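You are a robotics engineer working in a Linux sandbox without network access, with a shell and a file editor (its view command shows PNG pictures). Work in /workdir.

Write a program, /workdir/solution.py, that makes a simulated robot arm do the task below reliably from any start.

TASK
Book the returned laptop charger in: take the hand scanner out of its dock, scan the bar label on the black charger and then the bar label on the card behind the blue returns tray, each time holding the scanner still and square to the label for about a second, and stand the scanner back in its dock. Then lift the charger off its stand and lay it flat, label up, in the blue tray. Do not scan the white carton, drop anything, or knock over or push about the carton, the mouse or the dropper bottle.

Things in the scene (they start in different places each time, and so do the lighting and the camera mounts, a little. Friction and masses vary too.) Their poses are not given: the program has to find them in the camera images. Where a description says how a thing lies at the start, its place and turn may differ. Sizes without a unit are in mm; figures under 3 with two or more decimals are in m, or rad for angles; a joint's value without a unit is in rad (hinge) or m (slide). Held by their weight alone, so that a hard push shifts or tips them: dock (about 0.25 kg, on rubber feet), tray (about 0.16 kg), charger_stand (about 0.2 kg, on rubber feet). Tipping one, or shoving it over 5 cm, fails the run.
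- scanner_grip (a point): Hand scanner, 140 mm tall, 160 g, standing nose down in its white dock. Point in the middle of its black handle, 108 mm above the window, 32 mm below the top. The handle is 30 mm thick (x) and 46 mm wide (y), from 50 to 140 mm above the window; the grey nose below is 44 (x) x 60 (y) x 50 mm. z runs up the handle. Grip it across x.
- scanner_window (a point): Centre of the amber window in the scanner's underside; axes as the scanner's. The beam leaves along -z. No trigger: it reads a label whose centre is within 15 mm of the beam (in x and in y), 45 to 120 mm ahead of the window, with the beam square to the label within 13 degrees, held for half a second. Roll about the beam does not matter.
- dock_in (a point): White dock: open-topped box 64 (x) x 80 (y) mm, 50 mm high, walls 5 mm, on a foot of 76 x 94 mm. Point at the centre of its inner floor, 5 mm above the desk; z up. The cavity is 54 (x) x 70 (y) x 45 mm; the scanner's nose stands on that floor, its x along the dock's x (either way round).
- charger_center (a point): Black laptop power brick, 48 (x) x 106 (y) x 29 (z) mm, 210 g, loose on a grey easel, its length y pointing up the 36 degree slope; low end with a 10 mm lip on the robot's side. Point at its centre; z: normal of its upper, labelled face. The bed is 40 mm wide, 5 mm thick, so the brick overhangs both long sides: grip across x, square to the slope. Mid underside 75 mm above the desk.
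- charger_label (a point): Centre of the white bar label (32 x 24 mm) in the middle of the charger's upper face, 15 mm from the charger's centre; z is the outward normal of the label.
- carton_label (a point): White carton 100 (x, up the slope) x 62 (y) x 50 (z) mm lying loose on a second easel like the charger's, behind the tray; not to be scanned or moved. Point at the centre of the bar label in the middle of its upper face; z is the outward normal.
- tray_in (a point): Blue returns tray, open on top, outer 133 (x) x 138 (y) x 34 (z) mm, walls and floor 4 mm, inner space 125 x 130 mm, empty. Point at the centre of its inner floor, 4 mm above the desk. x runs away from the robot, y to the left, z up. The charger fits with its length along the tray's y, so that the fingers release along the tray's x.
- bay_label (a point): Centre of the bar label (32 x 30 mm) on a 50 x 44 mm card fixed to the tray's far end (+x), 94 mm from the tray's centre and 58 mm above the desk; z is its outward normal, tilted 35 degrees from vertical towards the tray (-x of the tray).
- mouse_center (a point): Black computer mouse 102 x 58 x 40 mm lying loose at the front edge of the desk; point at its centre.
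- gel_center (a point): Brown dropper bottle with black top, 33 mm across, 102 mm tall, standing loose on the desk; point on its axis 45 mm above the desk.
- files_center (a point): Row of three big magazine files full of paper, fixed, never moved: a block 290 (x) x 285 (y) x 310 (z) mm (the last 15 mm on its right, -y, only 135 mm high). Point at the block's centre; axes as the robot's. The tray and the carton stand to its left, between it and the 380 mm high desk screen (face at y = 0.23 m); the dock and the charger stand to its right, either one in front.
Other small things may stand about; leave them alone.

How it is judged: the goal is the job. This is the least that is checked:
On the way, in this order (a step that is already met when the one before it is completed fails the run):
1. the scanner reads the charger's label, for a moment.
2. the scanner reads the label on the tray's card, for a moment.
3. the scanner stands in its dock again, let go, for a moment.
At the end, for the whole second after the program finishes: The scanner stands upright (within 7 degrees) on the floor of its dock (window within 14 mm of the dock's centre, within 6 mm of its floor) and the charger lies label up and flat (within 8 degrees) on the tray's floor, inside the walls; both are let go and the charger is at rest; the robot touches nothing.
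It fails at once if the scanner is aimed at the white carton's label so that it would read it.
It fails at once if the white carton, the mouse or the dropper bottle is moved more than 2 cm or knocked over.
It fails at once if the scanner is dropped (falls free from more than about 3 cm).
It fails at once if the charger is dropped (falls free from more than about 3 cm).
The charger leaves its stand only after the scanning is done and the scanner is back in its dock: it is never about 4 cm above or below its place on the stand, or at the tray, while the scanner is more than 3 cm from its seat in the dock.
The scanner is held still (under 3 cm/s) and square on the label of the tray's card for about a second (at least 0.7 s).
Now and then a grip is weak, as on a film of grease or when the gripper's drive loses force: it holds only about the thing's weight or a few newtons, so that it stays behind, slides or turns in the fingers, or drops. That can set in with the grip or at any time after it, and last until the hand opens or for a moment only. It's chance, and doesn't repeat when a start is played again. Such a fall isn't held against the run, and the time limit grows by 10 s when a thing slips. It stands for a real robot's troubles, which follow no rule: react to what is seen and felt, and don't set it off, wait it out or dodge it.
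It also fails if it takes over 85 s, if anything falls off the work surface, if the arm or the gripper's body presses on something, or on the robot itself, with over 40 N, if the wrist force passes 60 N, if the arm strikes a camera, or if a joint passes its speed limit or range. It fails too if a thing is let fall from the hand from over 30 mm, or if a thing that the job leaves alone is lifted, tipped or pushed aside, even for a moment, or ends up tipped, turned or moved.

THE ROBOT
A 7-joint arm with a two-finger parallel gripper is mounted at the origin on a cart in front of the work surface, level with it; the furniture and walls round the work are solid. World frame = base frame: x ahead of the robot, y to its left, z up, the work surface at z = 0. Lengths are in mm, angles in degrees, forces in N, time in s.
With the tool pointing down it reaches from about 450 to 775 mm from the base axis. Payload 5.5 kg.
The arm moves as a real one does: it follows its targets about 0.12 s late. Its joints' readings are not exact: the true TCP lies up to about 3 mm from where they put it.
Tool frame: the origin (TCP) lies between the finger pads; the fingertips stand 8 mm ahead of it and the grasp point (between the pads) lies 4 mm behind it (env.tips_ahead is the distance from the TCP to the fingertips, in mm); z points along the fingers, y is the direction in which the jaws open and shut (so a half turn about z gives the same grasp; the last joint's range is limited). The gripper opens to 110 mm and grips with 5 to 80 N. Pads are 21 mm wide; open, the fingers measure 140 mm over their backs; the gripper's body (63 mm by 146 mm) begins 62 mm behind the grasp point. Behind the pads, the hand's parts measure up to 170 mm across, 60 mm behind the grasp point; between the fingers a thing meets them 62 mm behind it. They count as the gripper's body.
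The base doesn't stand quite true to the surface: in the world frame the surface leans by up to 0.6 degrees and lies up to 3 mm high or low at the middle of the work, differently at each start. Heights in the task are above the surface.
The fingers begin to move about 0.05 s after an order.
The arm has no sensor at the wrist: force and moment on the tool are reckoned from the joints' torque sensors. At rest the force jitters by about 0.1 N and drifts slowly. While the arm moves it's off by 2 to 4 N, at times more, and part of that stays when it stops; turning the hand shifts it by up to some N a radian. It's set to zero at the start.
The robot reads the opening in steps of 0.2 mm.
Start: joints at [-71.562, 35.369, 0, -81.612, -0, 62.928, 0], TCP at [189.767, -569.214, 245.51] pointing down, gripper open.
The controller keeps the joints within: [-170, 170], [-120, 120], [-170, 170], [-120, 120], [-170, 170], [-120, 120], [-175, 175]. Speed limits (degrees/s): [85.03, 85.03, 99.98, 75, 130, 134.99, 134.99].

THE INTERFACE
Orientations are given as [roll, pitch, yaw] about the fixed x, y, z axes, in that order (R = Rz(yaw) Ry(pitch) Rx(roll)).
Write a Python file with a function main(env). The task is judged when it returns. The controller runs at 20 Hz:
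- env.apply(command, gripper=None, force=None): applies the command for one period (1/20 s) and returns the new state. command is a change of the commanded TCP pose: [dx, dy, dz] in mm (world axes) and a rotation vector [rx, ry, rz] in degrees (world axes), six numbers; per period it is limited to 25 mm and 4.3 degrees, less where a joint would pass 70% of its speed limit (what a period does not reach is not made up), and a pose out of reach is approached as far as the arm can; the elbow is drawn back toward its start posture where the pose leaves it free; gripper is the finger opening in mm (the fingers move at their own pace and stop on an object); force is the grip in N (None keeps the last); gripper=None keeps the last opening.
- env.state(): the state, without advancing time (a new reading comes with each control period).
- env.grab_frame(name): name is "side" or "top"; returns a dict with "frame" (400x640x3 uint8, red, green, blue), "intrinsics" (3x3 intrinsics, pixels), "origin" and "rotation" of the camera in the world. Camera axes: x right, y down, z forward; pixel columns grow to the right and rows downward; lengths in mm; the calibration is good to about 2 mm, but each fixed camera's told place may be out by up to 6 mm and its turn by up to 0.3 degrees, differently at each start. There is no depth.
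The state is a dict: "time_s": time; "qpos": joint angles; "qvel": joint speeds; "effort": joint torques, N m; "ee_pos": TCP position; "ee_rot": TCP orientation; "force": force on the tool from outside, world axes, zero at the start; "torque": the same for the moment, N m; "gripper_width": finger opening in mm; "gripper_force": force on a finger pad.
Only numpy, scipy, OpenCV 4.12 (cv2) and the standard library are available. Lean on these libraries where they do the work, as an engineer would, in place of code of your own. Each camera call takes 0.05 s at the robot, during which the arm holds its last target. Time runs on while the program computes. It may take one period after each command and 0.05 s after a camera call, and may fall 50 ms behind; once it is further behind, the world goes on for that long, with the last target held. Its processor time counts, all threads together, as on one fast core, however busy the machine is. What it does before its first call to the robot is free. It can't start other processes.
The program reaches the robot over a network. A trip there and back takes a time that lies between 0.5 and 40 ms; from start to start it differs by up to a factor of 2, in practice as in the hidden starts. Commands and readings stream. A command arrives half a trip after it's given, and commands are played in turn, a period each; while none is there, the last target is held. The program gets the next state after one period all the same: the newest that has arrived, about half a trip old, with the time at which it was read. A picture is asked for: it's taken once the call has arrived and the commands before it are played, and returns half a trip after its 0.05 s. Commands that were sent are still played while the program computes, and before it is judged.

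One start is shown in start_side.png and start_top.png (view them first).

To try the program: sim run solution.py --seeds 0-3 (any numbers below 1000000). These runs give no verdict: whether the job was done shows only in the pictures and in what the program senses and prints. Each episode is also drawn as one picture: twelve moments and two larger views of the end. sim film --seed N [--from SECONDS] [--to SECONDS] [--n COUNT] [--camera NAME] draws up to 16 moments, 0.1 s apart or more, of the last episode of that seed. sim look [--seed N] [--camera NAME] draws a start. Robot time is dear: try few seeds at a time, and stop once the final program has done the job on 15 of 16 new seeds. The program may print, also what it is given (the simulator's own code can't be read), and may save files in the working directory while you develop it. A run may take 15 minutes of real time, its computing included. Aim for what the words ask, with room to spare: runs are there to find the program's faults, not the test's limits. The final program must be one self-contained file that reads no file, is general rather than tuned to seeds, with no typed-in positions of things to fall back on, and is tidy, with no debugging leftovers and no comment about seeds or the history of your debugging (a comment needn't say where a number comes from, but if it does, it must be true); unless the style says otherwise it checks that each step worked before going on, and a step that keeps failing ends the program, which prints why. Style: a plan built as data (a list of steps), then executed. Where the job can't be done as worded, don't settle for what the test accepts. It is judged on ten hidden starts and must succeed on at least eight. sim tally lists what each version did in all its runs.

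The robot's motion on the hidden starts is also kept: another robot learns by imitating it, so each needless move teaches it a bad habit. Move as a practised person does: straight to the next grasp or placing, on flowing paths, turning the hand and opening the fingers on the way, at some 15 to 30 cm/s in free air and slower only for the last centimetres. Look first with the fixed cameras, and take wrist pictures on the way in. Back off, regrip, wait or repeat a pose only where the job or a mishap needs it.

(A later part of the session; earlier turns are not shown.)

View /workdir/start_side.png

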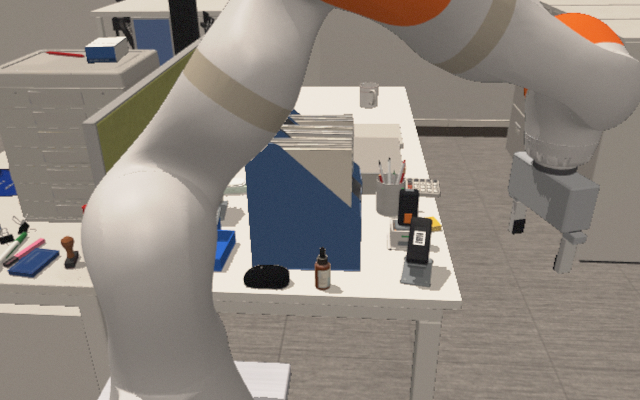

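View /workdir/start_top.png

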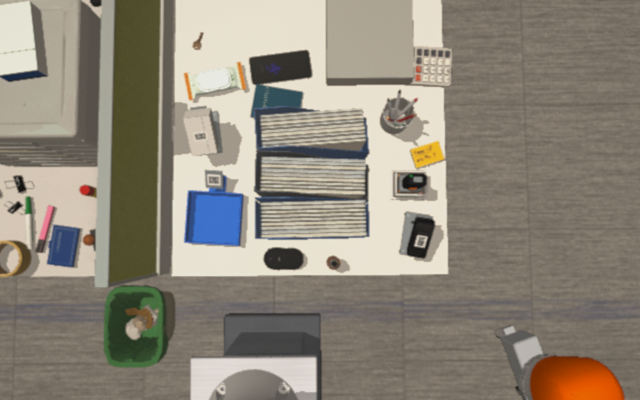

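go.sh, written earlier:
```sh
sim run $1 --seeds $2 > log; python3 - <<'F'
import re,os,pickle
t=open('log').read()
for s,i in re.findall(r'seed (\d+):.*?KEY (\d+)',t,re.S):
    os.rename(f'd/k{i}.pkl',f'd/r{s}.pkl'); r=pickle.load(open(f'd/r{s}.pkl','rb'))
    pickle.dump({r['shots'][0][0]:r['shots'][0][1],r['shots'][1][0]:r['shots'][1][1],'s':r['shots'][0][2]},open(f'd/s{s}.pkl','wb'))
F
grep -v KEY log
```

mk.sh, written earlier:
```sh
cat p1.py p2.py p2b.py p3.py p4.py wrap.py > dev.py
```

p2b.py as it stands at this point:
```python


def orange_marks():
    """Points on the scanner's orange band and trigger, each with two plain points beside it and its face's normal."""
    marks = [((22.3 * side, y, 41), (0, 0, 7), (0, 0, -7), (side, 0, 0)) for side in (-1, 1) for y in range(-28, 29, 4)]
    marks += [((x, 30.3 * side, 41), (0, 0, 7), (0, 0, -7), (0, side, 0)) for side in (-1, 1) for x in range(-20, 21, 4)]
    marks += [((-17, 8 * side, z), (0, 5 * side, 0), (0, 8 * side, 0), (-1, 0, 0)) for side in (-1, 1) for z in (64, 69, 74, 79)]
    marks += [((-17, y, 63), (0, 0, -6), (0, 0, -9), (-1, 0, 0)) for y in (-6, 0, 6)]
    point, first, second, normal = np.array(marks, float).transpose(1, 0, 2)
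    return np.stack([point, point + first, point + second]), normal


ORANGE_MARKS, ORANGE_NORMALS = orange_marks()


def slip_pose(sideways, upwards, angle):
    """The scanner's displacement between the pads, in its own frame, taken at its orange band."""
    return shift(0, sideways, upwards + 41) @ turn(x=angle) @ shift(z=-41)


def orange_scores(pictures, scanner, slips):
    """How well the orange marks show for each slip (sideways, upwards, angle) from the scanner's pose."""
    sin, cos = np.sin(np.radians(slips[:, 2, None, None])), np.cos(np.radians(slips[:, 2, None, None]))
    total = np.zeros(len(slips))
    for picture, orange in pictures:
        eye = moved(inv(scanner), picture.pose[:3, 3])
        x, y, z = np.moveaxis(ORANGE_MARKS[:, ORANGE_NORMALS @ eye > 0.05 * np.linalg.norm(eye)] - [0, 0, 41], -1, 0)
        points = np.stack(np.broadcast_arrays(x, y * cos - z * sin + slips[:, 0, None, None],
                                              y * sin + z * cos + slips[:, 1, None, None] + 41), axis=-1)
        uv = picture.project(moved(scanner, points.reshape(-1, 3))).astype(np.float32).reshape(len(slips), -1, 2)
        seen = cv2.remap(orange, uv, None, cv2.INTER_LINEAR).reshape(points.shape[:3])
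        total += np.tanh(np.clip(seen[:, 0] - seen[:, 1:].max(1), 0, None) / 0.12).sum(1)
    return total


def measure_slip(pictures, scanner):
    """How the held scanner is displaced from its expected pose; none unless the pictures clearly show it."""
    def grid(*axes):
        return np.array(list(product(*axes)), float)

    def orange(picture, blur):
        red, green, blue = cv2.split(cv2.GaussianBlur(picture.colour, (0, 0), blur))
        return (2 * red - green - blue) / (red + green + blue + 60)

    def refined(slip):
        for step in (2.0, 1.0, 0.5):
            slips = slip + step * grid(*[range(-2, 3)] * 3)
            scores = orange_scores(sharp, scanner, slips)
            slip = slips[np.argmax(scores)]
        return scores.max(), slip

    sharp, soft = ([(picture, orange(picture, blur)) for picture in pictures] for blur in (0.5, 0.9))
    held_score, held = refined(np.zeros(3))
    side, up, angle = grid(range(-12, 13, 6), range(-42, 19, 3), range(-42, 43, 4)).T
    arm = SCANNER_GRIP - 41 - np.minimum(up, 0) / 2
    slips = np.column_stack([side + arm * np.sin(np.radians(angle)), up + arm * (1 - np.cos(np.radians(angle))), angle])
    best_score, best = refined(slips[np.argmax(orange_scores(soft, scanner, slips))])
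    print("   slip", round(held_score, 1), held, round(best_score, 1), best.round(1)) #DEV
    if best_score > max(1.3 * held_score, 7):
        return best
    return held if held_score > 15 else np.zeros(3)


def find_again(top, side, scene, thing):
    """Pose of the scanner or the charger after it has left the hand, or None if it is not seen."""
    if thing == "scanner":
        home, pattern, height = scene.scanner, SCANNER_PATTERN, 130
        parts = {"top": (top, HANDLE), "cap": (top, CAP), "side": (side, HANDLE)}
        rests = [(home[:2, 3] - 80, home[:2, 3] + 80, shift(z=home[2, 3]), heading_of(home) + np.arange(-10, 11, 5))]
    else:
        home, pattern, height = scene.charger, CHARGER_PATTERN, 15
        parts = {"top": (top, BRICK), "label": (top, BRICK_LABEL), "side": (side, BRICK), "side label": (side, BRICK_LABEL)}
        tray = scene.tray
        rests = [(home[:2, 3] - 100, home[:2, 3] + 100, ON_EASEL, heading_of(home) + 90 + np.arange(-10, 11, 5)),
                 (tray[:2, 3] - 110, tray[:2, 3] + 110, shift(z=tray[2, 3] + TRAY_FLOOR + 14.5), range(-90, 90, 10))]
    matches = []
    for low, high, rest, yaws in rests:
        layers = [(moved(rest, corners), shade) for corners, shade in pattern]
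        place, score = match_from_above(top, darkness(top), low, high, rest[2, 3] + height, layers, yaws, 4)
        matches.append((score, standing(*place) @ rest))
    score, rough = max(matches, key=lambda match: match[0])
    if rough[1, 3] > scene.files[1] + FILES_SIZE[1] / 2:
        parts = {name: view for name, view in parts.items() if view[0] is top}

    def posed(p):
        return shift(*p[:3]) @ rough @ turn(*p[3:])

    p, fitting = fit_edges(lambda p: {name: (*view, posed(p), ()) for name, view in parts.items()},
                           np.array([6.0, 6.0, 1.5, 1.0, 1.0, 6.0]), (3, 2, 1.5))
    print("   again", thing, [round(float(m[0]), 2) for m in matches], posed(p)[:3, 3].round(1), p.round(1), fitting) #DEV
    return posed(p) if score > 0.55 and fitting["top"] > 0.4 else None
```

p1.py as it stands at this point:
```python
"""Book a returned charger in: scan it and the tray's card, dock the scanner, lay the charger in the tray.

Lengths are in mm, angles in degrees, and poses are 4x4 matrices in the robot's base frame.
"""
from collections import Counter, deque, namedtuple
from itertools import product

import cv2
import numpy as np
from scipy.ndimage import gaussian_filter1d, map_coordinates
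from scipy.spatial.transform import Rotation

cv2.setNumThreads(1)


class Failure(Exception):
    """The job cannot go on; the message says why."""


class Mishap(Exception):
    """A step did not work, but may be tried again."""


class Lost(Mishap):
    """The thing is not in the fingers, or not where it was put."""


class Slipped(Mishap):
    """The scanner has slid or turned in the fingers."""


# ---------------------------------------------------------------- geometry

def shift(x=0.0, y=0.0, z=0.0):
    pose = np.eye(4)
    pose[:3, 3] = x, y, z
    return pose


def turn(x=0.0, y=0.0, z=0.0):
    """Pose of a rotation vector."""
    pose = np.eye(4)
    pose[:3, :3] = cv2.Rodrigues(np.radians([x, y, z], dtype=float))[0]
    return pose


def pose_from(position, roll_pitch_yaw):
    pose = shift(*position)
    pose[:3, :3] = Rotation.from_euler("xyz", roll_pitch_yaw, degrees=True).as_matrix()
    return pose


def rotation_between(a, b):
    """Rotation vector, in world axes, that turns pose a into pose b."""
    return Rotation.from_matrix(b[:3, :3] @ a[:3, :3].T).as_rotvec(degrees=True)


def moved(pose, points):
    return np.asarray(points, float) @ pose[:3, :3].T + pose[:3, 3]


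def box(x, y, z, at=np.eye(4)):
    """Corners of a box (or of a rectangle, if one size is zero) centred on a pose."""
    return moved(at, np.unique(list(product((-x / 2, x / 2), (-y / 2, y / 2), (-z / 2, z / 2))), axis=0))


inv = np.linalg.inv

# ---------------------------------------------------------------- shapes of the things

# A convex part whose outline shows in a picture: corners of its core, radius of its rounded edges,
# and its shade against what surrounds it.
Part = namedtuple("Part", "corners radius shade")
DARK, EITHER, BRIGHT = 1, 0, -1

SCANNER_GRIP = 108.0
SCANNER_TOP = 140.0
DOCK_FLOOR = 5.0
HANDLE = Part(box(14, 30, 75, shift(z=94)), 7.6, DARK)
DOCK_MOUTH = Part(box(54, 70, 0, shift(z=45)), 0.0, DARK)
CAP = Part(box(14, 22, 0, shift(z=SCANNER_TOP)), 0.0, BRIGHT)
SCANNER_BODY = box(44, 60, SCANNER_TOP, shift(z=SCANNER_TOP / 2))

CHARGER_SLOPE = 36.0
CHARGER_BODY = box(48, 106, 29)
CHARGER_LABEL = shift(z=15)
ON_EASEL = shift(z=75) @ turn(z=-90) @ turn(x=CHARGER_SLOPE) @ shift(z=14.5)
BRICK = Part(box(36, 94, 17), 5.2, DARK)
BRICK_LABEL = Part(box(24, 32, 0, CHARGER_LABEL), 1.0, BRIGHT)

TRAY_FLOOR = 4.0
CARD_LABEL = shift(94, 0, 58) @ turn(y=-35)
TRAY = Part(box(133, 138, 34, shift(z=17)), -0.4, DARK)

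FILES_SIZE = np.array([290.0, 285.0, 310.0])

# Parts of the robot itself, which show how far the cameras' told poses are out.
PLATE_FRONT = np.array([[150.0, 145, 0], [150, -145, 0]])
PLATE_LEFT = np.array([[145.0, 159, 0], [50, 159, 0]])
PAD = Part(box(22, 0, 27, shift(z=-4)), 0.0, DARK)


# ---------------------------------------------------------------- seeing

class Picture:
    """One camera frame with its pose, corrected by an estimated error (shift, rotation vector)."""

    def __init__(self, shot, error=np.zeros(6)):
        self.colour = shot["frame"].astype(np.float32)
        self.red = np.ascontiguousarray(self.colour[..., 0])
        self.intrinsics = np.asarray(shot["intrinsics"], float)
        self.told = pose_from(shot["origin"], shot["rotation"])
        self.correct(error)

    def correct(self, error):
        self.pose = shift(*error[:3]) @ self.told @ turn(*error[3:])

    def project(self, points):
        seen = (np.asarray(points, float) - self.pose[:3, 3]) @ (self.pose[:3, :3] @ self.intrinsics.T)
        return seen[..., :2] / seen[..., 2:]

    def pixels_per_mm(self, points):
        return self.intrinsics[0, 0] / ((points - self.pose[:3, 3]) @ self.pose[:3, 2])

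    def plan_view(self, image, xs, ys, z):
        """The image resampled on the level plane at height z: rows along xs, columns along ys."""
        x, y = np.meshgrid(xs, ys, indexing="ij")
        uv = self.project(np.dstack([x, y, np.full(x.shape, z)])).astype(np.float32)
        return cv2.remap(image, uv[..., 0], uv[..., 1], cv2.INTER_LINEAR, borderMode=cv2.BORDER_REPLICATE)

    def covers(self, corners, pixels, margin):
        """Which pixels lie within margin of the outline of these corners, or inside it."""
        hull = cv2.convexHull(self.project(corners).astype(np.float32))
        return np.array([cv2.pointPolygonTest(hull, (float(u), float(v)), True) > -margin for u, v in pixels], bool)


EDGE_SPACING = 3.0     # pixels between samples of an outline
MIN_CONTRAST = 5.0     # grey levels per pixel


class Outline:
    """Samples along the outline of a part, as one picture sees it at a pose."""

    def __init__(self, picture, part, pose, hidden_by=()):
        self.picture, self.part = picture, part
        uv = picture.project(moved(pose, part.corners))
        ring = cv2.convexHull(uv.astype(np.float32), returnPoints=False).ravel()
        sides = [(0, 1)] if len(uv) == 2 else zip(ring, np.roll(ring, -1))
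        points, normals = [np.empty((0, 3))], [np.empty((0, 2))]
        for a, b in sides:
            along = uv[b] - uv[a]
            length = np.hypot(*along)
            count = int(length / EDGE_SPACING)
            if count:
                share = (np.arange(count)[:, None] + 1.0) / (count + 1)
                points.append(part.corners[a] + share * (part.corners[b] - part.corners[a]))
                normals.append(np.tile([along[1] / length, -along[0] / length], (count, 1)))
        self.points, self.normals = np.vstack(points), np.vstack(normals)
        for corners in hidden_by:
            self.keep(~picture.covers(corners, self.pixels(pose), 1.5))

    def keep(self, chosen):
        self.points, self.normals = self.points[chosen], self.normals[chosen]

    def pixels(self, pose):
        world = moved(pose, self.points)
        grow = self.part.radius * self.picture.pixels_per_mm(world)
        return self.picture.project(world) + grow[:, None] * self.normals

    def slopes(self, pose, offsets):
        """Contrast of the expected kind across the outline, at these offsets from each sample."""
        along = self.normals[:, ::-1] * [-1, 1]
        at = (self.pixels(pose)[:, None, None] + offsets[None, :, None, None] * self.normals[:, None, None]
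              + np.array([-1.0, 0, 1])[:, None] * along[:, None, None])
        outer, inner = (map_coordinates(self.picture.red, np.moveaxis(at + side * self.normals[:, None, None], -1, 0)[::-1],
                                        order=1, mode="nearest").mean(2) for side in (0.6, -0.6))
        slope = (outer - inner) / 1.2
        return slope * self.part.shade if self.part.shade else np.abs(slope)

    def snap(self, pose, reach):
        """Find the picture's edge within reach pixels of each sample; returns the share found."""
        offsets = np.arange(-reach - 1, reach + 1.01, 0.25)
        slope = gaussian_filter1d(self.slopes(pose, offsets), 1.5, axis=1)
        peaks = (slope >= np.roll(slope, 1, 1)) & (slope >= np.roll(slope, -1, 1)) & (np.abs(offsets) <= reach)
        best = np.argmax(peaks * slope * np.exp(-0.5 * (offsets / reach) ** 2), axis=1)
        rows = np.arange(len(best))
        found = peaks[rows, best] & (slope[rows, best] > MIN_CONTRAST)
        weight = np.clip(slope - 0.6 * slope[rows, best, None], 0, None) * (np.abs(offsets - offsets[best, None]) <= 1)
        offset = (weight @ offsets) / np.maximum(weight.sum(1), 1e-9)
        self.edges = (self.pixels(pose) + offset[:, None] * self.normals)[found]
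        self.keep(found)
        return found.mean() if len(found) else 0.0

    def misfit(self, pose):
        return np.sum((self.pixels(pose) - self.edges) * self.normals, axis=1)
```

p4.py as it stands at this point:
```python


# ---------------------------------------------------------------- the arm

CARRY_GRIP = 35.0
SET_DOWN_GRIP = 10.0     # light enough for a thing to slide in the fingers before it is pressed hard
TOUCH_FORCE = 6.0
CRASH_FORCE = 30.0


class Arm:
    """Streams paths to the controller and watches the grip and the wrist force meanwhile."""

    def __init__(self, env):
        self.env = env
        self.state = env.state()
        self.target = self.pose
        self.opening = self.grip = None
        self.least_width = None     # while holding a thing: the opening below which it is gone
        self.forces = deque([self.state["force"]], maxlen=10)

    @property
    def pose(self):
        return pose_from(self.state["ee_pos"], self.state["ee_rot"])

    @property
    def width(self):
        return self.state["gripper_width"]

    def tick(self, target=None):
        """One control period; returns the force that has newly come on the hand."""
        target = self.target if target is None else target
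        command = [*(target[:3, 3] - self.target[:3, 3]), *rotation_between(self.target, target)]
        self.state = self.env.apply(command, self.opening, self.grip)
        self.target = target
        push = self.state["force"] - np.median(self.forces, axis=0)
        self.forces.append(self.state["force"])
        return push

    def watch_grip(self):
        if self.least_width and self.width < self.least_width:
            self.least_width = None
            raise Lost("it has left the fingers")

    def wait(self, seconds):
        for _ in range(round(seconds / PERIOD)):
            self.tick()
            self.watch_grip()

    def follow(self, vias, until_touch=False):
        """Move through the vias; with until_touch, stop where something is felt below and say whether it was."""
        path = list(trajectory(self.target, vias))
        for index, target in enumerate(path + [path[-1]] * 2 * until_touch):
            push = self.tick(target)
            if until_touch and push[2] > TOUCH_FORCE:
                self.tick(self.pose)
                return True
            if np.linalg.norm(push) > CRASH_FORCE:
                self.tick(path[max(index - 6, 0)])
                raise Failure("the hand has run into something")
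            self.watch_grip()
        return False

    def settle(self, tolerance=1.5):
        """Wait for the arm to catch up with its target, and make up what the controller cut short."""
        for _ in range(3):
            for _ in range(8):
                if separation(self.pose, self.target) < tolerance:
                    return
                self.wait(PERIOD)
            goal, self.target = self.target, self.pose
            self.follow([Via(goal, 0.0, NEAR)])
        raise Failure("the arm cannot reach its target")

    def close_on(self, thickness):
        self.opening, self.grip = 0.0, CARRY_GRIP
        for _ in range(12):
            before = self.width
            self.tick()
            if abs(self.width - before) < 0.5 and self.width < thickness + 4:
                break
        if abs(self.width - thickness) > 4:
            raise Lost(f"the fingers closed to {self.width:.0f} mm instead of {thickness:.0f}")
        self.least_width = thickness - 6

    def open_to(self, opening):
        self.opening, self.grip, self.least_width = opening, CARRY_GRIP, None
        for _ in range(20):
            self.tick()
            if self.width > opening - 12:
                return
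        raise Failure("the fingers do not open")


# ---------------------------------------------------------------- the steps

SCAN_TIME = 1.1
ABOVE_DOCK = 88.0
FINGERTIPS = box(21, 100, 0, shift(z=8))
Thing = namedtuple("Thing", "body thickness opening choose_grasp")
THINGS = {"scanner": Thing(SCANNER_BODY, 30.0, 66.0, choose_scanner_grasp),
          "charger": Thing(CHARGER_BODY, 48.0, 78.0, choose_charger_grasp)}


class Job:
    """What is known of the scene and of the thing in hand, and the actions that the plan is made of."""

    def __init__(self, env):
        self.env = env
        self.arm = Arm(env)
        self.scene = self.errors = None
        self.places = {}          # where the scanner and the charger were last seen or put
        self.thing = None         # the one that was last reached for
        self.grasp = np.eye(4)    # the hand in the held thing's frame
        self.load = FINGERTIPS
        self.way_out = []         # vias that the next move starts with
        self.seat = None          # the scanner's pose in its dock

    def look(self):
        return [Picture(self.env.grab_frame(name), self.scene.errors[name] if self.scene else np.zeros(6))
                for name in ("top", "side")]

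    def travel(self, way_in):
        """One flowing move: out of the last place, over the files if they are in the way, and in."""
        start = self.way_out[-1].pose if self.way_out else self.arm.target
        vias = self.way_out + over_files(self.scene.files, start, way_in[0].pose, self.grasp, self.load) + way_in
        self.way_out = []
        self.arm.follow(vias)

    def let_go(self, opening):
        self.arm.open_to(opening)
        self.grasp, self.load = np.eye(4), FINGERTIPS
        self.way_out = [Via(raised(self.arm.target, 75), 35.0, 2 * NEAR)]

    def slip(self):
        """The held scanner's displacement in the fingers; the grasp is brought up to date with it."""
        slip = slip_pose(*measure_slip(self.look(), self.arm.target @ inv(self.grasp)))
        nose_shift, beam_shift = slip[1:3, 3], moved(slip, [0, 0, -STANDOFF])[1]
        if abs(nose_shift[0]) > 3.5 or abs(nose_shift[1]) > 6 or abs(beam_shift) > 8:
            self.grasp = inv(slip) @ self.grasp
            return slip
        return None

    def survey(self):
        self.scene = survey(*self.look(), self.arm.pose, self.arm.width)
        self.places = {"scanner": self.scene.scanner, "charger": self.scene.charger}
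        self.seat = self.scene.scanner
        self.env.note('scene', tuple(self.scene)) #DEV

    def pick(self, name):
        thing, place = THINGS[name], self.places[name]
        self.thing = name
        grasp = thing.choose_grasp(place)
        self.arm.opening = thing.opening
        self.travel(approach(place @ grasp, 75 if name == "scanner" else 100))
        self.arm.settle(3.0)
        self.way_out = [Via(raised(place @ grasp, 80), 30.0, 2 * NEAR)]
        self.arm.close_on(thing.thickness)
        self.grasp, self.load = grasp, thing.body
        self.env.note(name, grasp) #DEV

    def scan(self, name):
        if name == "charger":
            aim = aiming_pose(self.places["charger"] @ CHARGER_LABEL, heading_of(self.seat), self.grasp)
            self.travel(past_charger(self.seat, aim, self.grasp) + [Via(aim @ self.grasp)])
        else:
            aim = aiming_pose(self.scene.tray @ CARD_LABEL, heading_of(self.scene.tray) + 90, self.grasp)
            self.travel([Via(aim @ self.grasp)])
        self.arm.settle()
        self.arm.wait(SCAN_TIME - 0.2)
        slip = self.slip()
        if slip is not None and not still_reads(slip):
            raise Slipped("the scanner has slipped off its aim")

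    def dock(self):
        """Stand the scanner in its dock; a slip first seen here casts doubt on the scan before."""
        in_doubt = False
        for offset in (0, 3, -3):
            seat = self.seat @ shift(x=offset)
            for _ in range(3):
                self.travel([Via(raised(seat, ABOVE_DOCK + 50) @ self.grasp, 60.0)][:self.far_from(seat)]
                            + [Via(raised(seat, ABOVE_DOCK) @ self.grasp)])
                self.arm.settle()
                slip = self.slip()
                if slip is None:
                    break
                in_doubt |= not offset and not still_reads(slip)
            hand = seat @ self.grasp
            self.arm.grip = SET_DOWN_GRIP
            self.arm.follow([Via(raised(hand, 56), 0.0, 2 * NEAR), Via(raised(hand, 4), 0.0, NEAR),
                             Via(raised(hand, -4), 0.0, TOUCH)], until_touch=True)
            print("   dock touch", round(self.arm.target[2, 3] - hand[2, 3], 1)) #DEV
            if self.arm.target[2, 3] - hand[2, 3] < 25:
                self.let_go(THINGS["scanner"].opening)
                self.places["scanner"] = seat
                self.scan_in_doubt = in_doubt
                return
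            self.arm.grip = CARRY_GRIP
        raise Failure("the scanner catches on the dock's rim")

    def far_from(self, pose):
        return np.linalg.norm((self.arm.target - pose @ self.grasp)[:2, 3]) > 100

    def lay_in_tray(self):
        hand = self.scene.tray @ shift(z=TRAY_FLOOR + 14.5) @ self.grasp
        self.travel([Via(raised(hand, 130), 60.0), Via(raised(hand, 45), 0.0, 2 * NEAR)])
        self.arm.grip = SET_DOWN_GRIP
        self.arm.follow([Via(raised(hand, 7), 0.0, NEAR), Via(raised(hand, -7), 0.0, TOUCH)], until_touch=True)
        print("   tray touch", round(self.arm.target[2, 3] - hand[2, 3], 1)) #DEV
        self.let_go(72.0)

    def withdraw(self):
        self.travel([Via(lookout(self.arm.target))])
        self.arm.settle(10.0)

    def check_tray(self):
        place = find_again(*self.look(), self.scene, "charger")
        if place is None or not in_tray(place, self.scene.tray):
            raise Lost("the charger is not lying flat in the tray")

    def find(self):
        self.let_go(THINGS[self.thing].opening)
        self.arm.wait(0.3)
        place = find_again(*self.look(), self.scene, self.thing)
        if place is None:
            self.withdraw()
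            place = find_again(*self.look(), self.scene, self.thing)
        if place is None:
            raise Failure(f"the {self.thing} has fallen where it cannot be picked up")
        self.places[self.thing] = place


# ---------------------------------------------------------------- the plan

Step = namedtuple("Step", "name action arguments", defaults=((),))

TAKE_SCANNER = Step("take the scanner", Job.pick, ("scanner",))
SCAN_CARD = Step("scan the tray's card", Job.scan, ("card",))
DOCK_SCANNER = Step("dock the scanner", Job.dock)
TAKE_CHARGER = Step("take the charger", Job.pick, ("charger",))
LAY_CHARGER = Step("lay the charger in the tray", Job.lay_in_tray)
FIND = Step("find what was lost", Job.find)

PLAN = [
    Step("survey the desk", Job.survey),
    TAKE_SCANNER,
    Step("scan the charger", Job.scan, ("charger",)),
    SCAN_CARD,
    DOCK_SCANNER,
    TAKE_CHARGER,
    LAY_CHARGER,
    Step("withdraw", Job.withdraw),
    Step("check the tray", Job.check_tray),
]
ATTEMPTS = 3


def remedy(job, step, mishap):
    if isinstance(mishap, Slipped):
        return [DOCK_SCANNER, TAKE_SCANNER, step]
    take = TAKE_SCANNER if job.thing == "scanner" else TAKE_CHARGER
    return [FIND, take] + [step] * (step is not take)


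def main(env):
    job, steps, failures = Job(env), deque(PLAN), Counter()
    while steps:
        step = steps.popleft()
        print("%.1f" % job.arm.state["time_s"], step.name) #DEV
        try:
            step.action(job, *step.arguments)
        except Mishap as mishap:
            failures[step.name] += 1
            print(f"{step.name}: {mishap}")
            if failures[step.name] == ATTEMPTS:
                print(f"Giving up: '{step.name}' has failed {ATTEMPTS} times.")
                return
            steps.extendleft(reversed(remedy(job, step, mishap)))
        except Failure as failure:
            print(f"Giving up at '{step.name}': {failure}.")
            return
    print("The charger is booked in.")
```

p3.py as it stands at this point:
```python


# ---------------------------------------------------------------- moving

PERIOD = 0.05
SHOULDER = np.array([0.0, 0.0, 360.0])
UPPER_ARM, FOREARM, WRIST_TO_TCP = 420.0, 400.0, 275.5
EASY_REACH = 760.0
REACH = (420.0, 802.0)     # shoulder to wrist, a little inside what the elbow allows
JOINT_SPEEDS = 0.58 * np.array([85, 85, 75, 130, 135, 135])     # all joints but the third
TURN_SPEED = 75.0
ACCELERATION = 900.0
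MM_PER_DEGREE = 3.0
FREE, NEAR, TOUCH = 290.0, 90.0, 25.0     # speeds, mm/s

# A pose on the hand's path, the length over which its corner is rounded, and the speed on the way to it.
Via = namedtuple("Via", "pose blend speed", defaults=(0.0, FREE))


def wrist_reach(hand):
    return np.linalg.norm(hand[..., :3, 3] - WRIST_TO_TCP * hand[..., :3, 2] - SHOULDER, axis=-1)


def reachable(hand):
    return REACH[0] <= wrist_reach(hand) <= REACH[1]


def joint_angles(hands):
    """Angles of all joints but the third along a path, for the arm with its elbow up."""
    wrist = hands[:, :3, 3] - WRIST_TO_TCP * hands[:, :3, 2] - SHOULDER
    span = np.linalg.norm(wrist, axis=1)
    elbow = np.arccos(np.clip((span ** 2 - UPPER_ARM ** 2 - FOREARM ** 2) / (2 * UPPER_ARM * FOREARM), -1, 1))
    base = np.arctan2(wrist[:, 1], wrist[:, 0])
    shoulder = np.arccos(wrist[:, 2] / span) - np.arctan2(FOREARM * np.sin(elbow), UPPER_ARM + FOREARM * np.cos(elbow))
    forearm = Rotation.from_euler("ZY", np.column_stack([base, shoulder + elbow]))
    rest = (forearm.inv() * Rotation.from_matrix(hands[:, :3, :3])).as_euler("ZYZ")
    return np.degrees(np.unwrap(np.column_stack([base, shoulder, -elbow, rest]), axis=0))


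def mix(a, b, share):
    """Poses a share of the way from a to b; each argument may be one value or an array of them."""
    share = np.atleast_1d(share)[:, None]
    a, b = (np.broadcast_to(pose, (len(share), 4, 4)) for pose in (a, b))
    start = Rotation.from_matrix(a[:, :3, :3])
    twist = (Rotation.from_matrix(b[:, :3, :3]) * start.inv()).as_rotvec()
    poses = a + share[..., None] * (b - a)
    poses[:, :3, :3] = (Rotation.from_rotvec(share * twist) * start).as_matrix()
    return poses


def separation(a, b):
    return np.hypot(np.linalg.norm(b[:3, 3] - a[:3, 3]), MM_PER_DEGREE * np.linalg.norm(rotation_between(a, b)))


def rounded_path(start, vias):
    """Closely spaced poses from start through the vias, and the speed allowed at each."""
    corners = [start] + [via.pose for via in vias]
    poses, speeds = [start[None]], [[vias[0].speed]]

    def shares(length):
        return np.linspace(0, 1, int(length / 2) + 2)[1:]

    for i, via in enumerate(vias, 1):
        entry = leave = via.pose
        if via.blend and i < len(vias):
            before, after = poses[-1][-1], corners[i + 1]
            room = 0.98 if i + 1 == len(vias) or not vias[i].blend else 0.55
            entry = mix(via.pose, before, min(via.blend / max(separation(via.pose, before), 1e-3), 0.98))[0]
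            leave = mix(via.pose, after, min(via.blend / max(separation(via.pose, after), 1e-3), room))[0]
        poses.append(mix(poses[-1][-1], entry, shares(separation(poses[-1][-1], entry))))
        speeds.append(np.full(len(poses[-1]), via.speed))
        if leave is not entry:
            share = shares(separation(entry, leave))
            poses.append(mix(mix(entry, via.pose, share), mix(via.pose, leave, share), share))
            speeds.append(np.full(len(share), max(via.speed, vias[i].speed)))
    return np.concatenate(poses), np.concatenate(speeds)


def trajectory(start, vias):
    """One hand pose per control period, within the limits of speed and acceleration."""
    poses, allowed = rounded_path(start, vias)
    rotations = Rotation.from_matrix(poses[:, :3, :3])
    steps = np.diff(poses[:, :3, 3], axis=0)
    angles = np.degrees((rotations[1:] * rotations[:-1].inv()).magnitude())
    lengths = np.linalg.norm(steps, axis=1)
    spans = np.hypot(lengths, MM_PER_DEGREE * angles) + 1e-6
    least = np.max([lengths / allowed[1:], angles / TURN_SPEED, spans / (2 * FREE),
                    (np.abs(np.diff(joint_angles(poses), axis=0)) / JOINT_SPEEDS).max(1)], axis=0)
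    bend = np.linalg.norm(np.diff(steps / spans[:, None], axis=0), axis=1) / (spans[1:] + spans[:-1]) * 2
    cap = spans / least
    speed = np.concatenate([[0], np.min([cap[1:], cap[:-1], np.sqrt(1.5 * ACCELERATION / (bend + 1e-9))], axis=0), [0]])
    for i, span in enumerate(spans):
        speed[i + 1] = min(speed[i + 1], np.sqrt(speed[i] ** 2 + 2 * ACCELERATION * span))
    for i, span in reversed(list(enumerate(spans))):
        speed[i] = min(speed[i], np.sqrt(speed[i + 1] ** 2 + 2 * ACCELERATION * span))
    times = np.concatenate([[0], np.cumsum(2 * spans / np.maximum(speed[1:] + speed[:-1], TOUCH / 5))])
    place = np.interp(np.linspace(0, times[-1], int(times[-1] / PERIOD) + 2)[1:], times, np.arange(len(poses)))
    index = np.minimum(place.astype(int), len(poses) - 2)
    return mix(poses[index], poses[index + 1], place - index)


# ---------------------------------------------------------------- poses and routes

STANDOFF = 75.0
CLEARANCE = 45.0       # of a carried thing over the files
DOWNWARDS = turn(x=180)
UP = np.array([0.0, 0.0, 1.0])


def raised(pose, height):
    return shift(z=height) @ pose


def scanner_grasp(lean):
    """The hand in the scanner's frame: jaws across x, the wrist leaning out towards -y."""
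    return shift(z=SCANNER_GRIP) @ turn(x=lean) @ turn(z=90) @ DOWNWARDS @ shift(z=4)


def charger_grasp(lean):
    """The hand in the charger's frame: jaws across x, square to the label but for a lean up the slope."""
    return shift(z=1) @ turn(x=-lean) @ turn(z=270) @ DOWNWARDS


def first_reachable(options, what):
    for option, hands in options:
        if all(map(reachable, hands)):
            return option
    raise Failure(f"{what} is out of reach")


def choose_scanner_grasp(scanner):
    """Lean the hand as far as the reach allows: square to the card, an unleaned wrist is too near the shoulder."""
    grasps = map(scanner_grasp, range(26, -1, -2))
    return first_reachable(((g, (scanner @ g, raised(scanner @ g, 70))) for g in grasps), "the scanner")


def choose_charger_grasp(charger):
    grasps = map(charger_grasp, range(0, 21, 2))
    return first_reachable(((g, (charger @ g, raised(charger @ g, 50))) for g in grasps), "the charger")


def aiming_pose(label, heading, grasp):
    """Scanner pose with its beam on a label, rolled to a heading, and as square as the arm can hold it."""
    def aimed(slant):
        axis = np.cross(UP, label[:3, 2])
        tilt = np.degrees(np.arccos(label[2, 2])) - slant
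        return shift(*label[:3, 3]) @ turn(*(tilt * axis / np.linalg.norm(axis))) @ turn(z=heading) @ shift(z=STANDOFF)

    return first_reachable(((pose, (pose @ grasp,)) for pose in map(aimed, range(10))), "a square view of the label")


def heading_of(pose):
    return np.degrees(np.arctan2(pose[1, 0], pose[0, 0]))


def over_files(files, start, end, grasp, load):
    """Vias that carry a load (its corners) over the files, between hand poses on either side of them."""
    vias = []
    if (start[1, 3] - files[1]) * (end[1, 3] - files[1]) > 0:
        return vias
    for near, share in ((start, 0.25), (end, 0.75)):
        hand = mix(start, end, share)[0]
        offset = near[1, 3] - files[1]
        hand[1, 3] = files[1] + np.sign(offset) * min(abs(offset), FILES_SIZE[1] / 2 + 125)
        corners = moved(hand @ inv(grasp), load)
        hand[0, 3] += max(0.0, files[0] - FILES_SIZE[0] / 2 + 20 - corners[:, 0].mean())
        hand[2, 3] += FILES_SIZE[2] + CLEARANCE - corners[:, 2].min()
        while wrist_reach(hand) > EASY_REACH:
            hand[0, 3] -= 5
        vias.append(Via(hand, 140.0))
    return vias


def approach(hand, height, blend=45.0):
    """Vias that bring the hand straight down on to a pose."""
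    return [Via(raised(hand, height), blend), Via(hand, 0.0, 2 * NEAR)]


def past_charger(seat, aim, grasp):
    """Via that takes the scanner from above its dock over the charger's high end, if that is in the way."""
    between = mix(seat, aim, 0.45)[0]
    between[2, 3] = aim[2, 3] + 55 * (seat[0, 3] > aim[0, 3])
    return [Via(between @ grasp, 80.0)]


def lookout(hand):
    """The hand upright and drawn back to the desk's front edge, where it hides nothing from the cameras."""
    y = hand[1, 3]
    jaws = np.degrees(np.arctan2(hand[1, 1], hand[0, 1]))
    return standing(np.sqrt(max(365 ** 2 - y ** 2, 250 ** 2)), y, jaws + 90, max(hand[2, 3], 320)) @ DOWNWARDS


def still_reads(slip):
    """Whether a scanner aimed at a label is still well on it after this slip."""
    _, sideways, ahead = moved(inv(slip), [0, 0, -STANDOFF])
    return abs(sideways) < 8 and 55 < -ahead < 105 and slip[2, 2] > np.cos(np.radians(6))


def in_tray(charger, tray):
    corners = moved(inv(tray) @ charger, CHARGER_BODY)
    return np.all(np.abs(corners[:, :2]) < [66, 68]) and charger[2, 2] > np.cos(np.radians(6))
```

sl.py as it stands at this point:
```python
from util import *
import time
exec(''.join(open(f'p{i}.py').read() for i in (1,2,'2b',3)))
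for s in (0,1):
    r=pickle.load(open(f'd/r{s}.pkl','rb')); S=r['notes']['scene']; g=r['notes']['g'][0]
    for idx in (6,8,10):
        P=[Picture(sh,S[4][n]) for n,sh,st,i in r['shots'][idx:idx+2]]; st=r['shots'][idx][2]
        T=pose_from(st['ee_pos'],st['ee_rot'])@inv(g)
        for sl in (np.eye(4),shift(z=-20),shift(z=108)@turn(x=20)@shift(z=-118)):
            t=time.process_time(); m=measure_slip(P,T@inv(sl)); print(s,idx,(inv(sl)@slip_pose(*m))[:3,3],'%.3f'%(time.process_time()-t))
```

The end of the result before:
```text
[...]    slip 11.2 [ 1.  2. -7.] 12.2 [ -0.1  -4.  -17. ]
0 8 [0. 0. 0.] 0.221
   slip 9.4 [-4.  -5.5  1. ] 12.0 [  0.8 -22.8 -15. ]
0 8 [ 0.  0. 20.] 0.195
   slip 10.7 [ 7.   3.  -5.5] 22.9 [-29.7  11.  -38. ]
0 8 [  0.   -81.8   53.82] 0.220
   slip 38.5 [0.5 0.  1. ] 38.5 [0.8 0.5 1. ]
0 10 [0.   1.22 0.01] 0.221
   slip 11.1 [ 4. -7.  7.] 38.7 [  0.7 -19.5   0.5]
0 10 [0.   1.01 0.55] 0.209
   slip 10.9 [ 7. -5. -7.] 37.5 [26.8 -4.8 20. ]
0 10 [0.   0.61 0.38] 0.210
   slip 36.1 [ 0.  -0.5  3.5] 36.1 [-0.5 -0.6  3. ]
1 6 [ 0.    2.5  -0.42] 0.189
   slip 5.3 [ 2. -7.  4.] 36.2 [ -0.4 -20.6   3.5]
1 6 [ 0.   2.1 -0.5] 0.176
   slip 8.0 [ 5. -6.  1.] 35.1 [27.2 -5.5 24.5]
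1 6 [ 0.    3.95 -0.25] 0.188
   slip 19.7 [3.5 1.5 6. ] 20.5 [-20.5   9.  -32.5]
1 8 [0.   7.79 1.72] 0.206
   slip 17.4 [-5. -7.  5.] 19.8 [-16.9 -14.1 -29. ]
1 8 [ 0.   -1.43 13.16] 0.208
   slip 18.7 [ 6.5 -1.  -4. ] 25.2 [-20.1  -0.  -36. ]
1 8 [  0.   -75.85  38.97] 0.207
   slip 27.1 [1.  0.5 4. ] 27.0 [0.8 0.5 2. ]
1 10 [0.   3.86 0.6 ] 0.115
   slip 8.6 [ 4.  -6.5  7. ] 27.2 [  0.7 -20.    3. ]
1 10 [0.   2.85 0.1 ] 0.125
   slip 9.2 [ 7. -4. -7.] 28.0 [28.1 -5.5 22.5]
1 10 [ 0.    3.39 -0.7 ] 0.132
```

```bash
cd /workdir; python3 - <<'E'
s=open('p2b.py').read()
a=s.index('def measure_slip'); b=s.index('def find_again')
s=s[:a]+'''def measure_slip(pictures, hand, grasp):
    """The held scanner's displacement between the pads, or None if it cannot be made out."""
    def grid(*axes):
        return np.array(list(product(*axes)), float)

    def orange(blur):
        channels = [cv2.split(cv2.GaussianBlur(picture.colour, (5, 5), blur)) for picture in pictures]
        return [(picture, (2 * r - g - b) / (r + g + b + 60)) for picture, (r, g, b) in zip(pictures, channels)]

    def refined(slip):
        for step in (2.0, 0.8):
            slips = slip + step * grid(*[range(-2, 3)] * 3)
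            scores = orange_scores(sharp, scanner, slips)
            slip = slips[np.argmax(scores)]
        return scores.max(), slip

    scanner, sharp = hand @ inv(grasp), orange(0.5)
    score, slip = refined(np.zeros(3))
    if score < 24:
        side, up, angle = grid(range(-12, 13, 6), range(-42, 19, 3), range(-42, 43, 4)).T
        arm = SCANNER_GRIP - BAND_HEIGHT - np.minimum(up, 0) / 2
        slips = np.column_stack([side + arm * np.sin(np.radians(angle)), up + arm * (1 - np.cos(np.radians(angle))), angle])
        found = refined(slips[np.argmax(orange_scores(orange(0.9), scanner, slips))])
        score, slip = found if found[0] > 1.15 * score else (score, slip)
    if score < 13:
        print("   slip unseen", score) #DEV
        return None
    gripper = [box(22, 16, 72, hand @ shift(y=y, z=-28)) for y in (-23, 23)] + [box(63, 146, 80, hand @ shift(z=-106))]

    def handle(p):
        return {i: (picture, HANDLE, scanner @ slip_pose(*(slip + p)), gripper) for i, picture in enumerate(pictures)}

    change, _ = fit_edges(handle, np.array([0.6, 0.4, 3.0]), (2, 1.5))
    print("   slip", round(score, 1), slip.round(1), (slip + change).round(1)) #DEV
    return slip_pose(*(slip + change))


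'''+s[b:]
s=s.replace(' 41)',' BAND_HEIGHT)').replace('-41)','-BAND_HEIGHT)').replace(' 41]',' BAND_HEIGHT]')
open('p2b.py','w').write(s)
s=open('p1.py').read(); s=s.replace("DOCK_FLOOR = 5.0","BAND_HEIGHT = 41.0\nDOCK_FLOOR = 5.0"); open('p1.py','w').write(s)

s=open('p4.py').read()
a=s.index('class Job:')
s=s[:a]+'''class Job:
    """What is known of the scene and of the job's progress, and the actions that the plan is made of."""

    def __init__(self, env):
        self.env = env
        self.arm = Arm(env)
        self.scene = None
        self.places = {}          # where the scanner and the charger were last seen or put
        self.unscanned = ["charger", "card"]
        self.docked, self.delivered = True, False
        self.thing = None         # the one last reached for
        self.grasp = np.eye(4)    # the hand in the held thing's frame
        self.load = FINGERTIPS
        self.way_out = []         # vias that the next move starts with

    def look(self):
        return [Picture(self.env.grab_frame(name), self.scene.errors[name] if self.scene else np.zeros(6))
                for name in ("top", "side")]

    def travel(self, way_in):
        """One flowing move: out of the last place, over the files if they are in the way, and in."""
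        start = self.way_out[-1].pose if self.way_out else self.arm.target
        vias = self.way_out + over_files(self.scene.files, start, way_in[0].pose, self.grasp, self.load) + way_in
        self.way_out = []
        self.arm.follow(vias)

    def let_go(self, opening):
        self.arm.open_to(opening)
        self.grasp, self.load = np.eye(4), FINGERTIPS
        self.way_out = [Via(raised(self.arm.target, 75), 35.0, 2 * NEAR)]

    def slip(self):
        """Look at the held scanner; if it has moved in the fingers, note the new grasp and return the slip."""
        slip = measure_slip(self.look(), self.arm.target, self.grasp)
        if slip is None:
            raise Slipped("the scanner is not seen where the fingers should hold it")
        if abs(slip[1, 3]) < 3.5 and abs(slip[2, 3]) < 5 and still_reads(slip):
            return None
        self.grasp = inv(slip) @ self.grasp
        return slip

    def survey(self):
        self.scene = survey(*self.look(), self.arm.pose, self.arm.width)
        self.places = {"scanner": self.scene.scanner, "charger": self.scene.charger}
        self.env.note('scene', tuple(self.scene)) #DEV

    def take(self, name):
        thing, place = THINGS[name], self.places[name]
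        grasp = thing.choose_grasp(place)
        self.thing, self.arm.opening = name, thing.opening
        self.travel(approach(place @ grasp, thing.approach))
        self.arm.settle(3.0)
        self.arm.close_on(thing.thickness)
        self.grasp, self.load = grasp, thing.body
        self.way_out = [Via(raised(place @ grasp, 80), 30.0, 2 * NEAR)]
        self.docked &= name != "scanner"
        self.env.note(name, grasp) #DEV

    def scan_charger(self):
        seat = self.places["scanner"]
        aim = aiming_pose(self.places["charger"] @ CHARGER_LABEL, heading_of(seat), self.grasp)
        self.travel([past_charger(seat, aim, self.grasp), Via(aim @ self.grasp)])
        self.arm.settle()
        self.arm.wait(SCAN_TIME - LOOK_TIME)
        slip = self.slip()
        if slip is not None and not still_reads(slip):
            raise Slipped("the scanner has slipped off its aim")
        self.unscanned.remove("charger")

    def scan_card(self):
        """The arm hides the scanner here, so this scan only counts once the grip has been checked on return."""
        aim = aiming_pose(self.scene.tray @ CARD_LABEL, heading_of(self.scene.tray) + 90, self.grasp)
        self.travel([Via(aim @ self.grasp)])
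        self.arm.settle()
        self.arm.wait(SCAN_TIME)

    def hover(self):
        """Line the scanner up over its dock; returns whether it had kept its aim in the fingers."""
        kept_aim = True
        for _ in range(ATTEMPTS):
            above = raised(self.scene.scanner, ABOVE_DOCK) @ self.grasp
            far = np.linalg.norm((above - self.arm.target)[:2, 3]) > 100
            self.travel([Via(raised(above, 60) @ np.eye(4), 60.0)] * bool(far) + [Via(above)])
            self.arm.settle(2.5)
            slip = self.slip()
            if slip is None:
                break
            kept_aim &= still_reads(slip)
        return kept_aim

    def return_from_card(self):
        if not self.hover():
            raise Slipped("the scanner has slipped, so it may have missed the card")
        self.unscanned.remove("card")

    def dock(self):
        for offset in (0, 3, -3):
            seat = self.scene.scanner @ shift(x=offset)
            hand = seat @ self.grasp
            self.arm.grip = SET_DOWN_GRIP
            self.arm.follow([Via(raised(hand, 60), 0.0, 2 * NEAR), Via(raised(hand, 4), 0.0, NEAR),
                             Via(raised(hand, -4), 0.0, TOUCH)], until_touch=True)
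            print("   dock touch", round(self.arm.target[2, 3] - hand[2, 3], 1)) #DEV
            if self.arm.target[2, 3] - hand[2, 3] < 25:
                self.let_go(THINGS["scanner"].opening)
                self.places["scanner"], self.docked = seat, True
                return
            self.arm.grip = CARRY_GRIP
            self.hover()
        raise Failure("the scanner catches on the dock's rim")

    def lay_in_tray(self):
        hand = self.scene.tray @ shift(z=TRAY_FLOOR + 14.5) @ self.grasp
        self.travel([Via(raised(hand, 130), 60.0), Via(raised(hand, 45), 0.0, 2 * NEAR)])
        self.arm.grip = SET_DOWN_GRIP
        self.arm.follow([Via(raised(hand, 7), 0.0, NEAR), Via(raised(hand, -7), 0.0, TOUCH)], until_touch=True)
        print("   tray touch", round(self.arm.target[2, 3] - hand[2, 3], 1)) #DEV
        self.let_go(72.0)

    def withdraw(self):
        self.travel([Via(lookout(self.arm.target))])
        self.arm.settle(10.0)

    def check_tray(self):
        place = find_again(*self.look(), self.scene, "charger")
        if place is None or not in_tray(place, self.scene.tray):
            raise Lost("the charger is not lying flat in the tray")

    def find(self):
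        self.let_go(THINGS[self.thing].opening)
        self.arm.wait(0.3)
        place = find_again(*self.look(), self.scene, self.thing)
        if place is None:
            self.withdraw()
            place = find_again(*self.look(), self.scene, self.thing)
        if place is None:
            raise Failure(f"the {self.thing} has fallen where it cannot be picked up")
        self.places[self.thing] = place
        if self.thing == "scanner":
            self.docked = True
        else:
            self.delivered = in_tray(place, self.scene.tray)


# ---------------------------------------------------------------- the plan

Step = namedtuple("Step", "name action arguments", defaults=((),))

SURVEY = Step("survey the desk", Job.survey)
TAKE_SCANNER = Step("take the scanner", Job.take, ("scanner",))
SCANS = {"charger": [Step("scan the charger", Job.scan_charger)],
         "card": [Step("scan the tray's card", Job.scan_card), Step("carry the scanner back", Job.return_from_card)]}
LINE_UP = Step("line the scanner up over its dock", Job.hover)
DOCK = Step("dock the scanner", Job.dock)
DELIVERY = [Step("take the charger", Job.take, ("charger",)),
            Step("lay the charger in the tray", Job.lay_in_tray),
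            Step("withdraw", Job.withdraw),
            Step("check the tray", Job.check_tray)]
FIND = Step("find what was lost", Job.find)


def plan(job):
    """The steps that remain to be done, starting with an empty hand."""
    steps = []
    if job.unscanned:
        steps += [TAKE_SCANNER, *(step for label in job.unscanned for step in SCANS[label]), DOCK]
    return steps + DELIVERY * (not job.delivered)


def remedy(step, mishap):
    """The steps that empty the hand and establish where the thing is after a mishap."""
    if isinstance(mishap, Lost):
        return [FIND]
    return [DOCK] if step.action is Job.return_from_card else [LINE_UP, DOCK]


def execute(job, steps):
    """Run the steps in turn; returns the step and the mishap that stopped them, if any."""
    for step in steps:
        print("%.1f" % job.arm.state["time_s"], step.name) #DEV
        try:
            step.action(job, *step.arguments)
        except Mishap as mishap:
            print(f"Could not {step.name}: {mishap}.")
            return step, mishap
        except Failure as failure:
            raise Failure(f"could not {step.name}: {failure}") from None
    return None


def main(env):
    job, failures = Job(env), Counter()
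    try:
        trouble = execute(job, [SURVEY] + plan(job))
        while trouble:
            step, mishap = trouble
            failures[step.name] += 1
            if failures[step.name] == ATTEMPTS:
                raise Failure(f"could not {step.name} in {ATTEMPTS} attempts")
            trouble = execute(job, remedy(step, mishap)) or execute(job, plan(job))
    except Failure as failure:
        print(f"Giving up: {failure}.")
    else:
        print("The charger is booked in.")
'''
s=s.replace("SCAN_TIME = 1.1","ATTEMPTS = 3\nSCAN_TIME = 1.1\nLOOK_TIME = 0.2").replace('"body thickness opening choose','"body thickness opening approach choose').replace("66.0, choose","66.0, 75.0, choose").replace("78.0, choose","78.0, 100.0, choose").replace(" @ np.eye(4), 60.0",", 60.0")
open('p4.py','w').write(s)
s=open('p3.py').read(); s=s.replace("return [Via(between @ grasp, 80.0)]","return Via(between @ grasp, 80.0)"); open('p3.py','w').write(s)
s=open('sl.py').read().replace("(6,8,10)","(6,10)").replace("measure_slip(P,T@inv(sl))","measure_slip(P,T@g,sl@g)").replace("slip_pose(*m)","m"); open('sl.py','w').write(s)
E
python3 sl.py; sh mk.sh; sh go.sh dev.py 2-5
```

```text
   slip 40.9 [1.2 1.2 2.4] [1.4 0.8 1.3]
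0 6 [0.   2.3  0.81] 0.044
   slip 41.1 [  0.7 -19.2   1.2] [  1.  -19.5   0.8]
0 6 [0.   1.58 0.53] 0.193
   slip 32.0 [27.6 -3.8 20.8] [27.7 -4.1 21.7]
0 6 [0.  2.9 0.7] 0.143
   slip 38.5 [0.8 0.8 0.8] [0.7 0.4 0.5]
0 10 [0.   1.04 0.45] 0.062
   slip 38.6 [  0.7 -20.    1.2] [  0.6 -20.1   0.4]
0 10 [ 0.    0.87 -0.1 ] 0.195
   slip 37.5 [26.8 -4.6 20. ] [26.9 -4.9 20.5]
0 10 [0.   1.   0.25] 0.208
   slip 35.9 [ 0.  -0.8  4. ] [-0.  -0.8  1.2]
1 6 [ 0.    0.83 -0.82] 0.048
   slip 36.1 [  0.1 -20.6   4. ] [  0.1 -20.6   1.2]
1 6 [ 0.    0.98 -0.6 ] 0.178
   slip 35.1 [27.5 -5.5 24.8] [27.3 -5.5 22.1]
1 6 [ 0.    2.35 -0.47] 0.190
   slip 27.2 [0.8 0.  3.6] [ 0.7 -0.4  0.6]
1 10 [ 0.    1.07 -0.36] 0.035
   slip 27.1 [  0.7 -19.8   2.8] [  0.6 -20.1   0.5]
1 10 [ 0.    0.95 -0.14] 0.142
   slip 28.0 [29.7 -4.7 23.6] [28.9 -5.1 22.5]
1 10 [ 0.    4.32 -0.63] 0.159
seed 2: ran (27.48 s, 0.28 s of it while the program computed)
  peaks (forces smoothed over 0.04 s; joint_speed as a share of its limit): {'wrist_N': 25.16, 'joint_speed': 0.57}
  printed:
    0.0 survey the desk
    0.0 take the scanner
    2.8 scan the charger
       slip 41.8 [0.8 0.8 0.8] [0.7 0.4 0.8]
    5.8 scan the tray's card
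    10.6 carry the scanner back
       slip 33.4 [ 0.  -0.8 -2. ] [-0.1 -0.9  0.6]
    14.3 dock the scanner
       dock touch -0.3
    16.0 take the charger
    19.6 lay the charger in the tray
       tray touch 4.0
    24.5 withdraw
    26.0 check the tray
       again charger [0.41, 0.83] [448.1  83.9  16.9] [ 0.8 -0.5  0.7  0.2  2.1 -3.9] {'top': np.float64(0.7419354838709677), 'label': np.float64(1.0)}
    The charger is booked in.
seed 3: ran (40.06 s, 0.27 s of it while the program computed)
  peaks (forces smoothed over 0.04 s; joint_speed as a share of its limit): {'wrist_N': 24.42, 'joint_speed': 0.58}
  printed:
    0.0 survey the desk
    0.0 take the scanner
    2.8 scan the charger
       slip 40.2 [ 0.8  2.8 -1.2] [ 1.   2.2 -0.2]
    5.6 scan the tray's card
    10.6 carry the scanner back
       slip 29.5 [5.6 2.8 1.6] [5.2 2.5 4.1]
       slip 27.7 [ 2.   0.  -0.8] [ 1.2 -0.3  1. ]
    Could not carry the scanner back: the scanner has slipped, so it may have missed the card.
    14.8 dock the scanner
       dock touch 8.4
    16.2 take the scanner
    17.7 scan the tray's card
    22.9 carry the scanner back
       slip 26.7 [0.8 3.6 1.6] [0.2 3.2 1.4]
    26.7 dock the scanner
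       dock touch -0.3
    28.3 take the charger
    31.7 lay the charger in the tray
       tray touch -1.2
    37.0 withdraw
    38.6 check the tray
       again charger [0.58, 0.82] [476.4 118.9  17. ] [ 0.5  0.8  0.8  0.2 -1.5  5.1] {'top': np.float64(0.7741935483870968), 'label': np.float64(1.0)}
    The charger is booked in.
seed 4: ran (40.71 s, 0.37 s of it while the program computed)
  peaks (forces smoothed over 0.04 s; joint_speed as a share of its limit): {'wrist_N': 25.21, 'joint_speed': 0.58}
  printed:
    0.0 survey the desk
    0.0 take the scanner
    2.8 scan the charger
       slip 28.1 [0.8 0.  0.8] [ 0.5 -0.3  0.3]
    5.9 scan the tray's card
    10.7 carry the scanner back
       slip 30.7 [ 4.8 -0.8  3.6] [ 4.2 -1.   3.7]
       slip 29.5 [1.2 0.  1.2] [ 0.6 -0.2  0.5]
    Could not carry the scanner back: the scanner has slipped, so it may have missed the card.
    15.1 dock the scanner
       dock touch -0.4
    16.7 take the scanner
    18.2 scan the tray's card
    23.5 carry the scanner back
       slip 29.4 [0.  0.  2.8] [-0.2 -0.3  0.7]
    27.4 dock the scanner
       dock touch -0.3
    29.0 take the charger
    32.6 lay the charger in the tray
       tray touch 3.9
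    37.7 withdraw
    39.2 check the tray
       again charger [0.56, 0.85] [441.3 104.2  16.2] [ 1.3 -0.7  0.9 -0.5 -1.7  2.6] {'top': np.float64(0.8125), 'label': np.float64(1.0)}
    The charger is booked in.
seed 5: ran (22.59 s, 0.28 s of it while the program computed)
  peaks (forces smoothed over 0.04 s; joint_speed as a share of its limit): {'wrist_N': 15.33, 'joint_speed': 0.57}
  printed:
    0.0 survey the desk
    0.0 take the scanner
    2.9 scan the charger
       slip 35.9 [ 1.2 -0.8  0.8] [ 1.4 -1.4  0.4]
    6.4 scan the tray's card
    11.1 carry the scanner back
       slip 24.3 [ 5.6  0.4 -2.4] [ 5.8  0.3 -4.8]
    14.9 dock the scanner
       dock touch 38.7
       slip 50.1 [23.1  4.9 20. ] [23.3  4.7 20.6]
       slip 36.7 [-0.8 -0.8 -2.8] [-0.3 -0.9 -1.4]
       dock touch 42.7
       slip 35.2 [-4.8  1.2 -5.6] [-4.7  1.3 -6.1]
       slip 37.6 [0.  0.8 0.4] [0.2 0.7 0.5]
       dock touch 38.8
       slip 32.3 [-5.6  4.8 -4.8] [-6.1  4.6 -6.9]
       slip 36.1 [-0.8  0.  -1.6] [-0.9 -0.  -0.7]
    Giving up: could not dock the scanner: the scanner catches on the dock's rim.
seed 2 drawn, picture: /workdir/pics/film_16_2.png
seed 3 drawn, picture: /workdir/pics/film_16_3.png
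seed 4 drawn, picture: /workdir/pics/film_16_4.png
seed 5 drawn, picture: /workdir/pics/film_16_5.png
4 run
```

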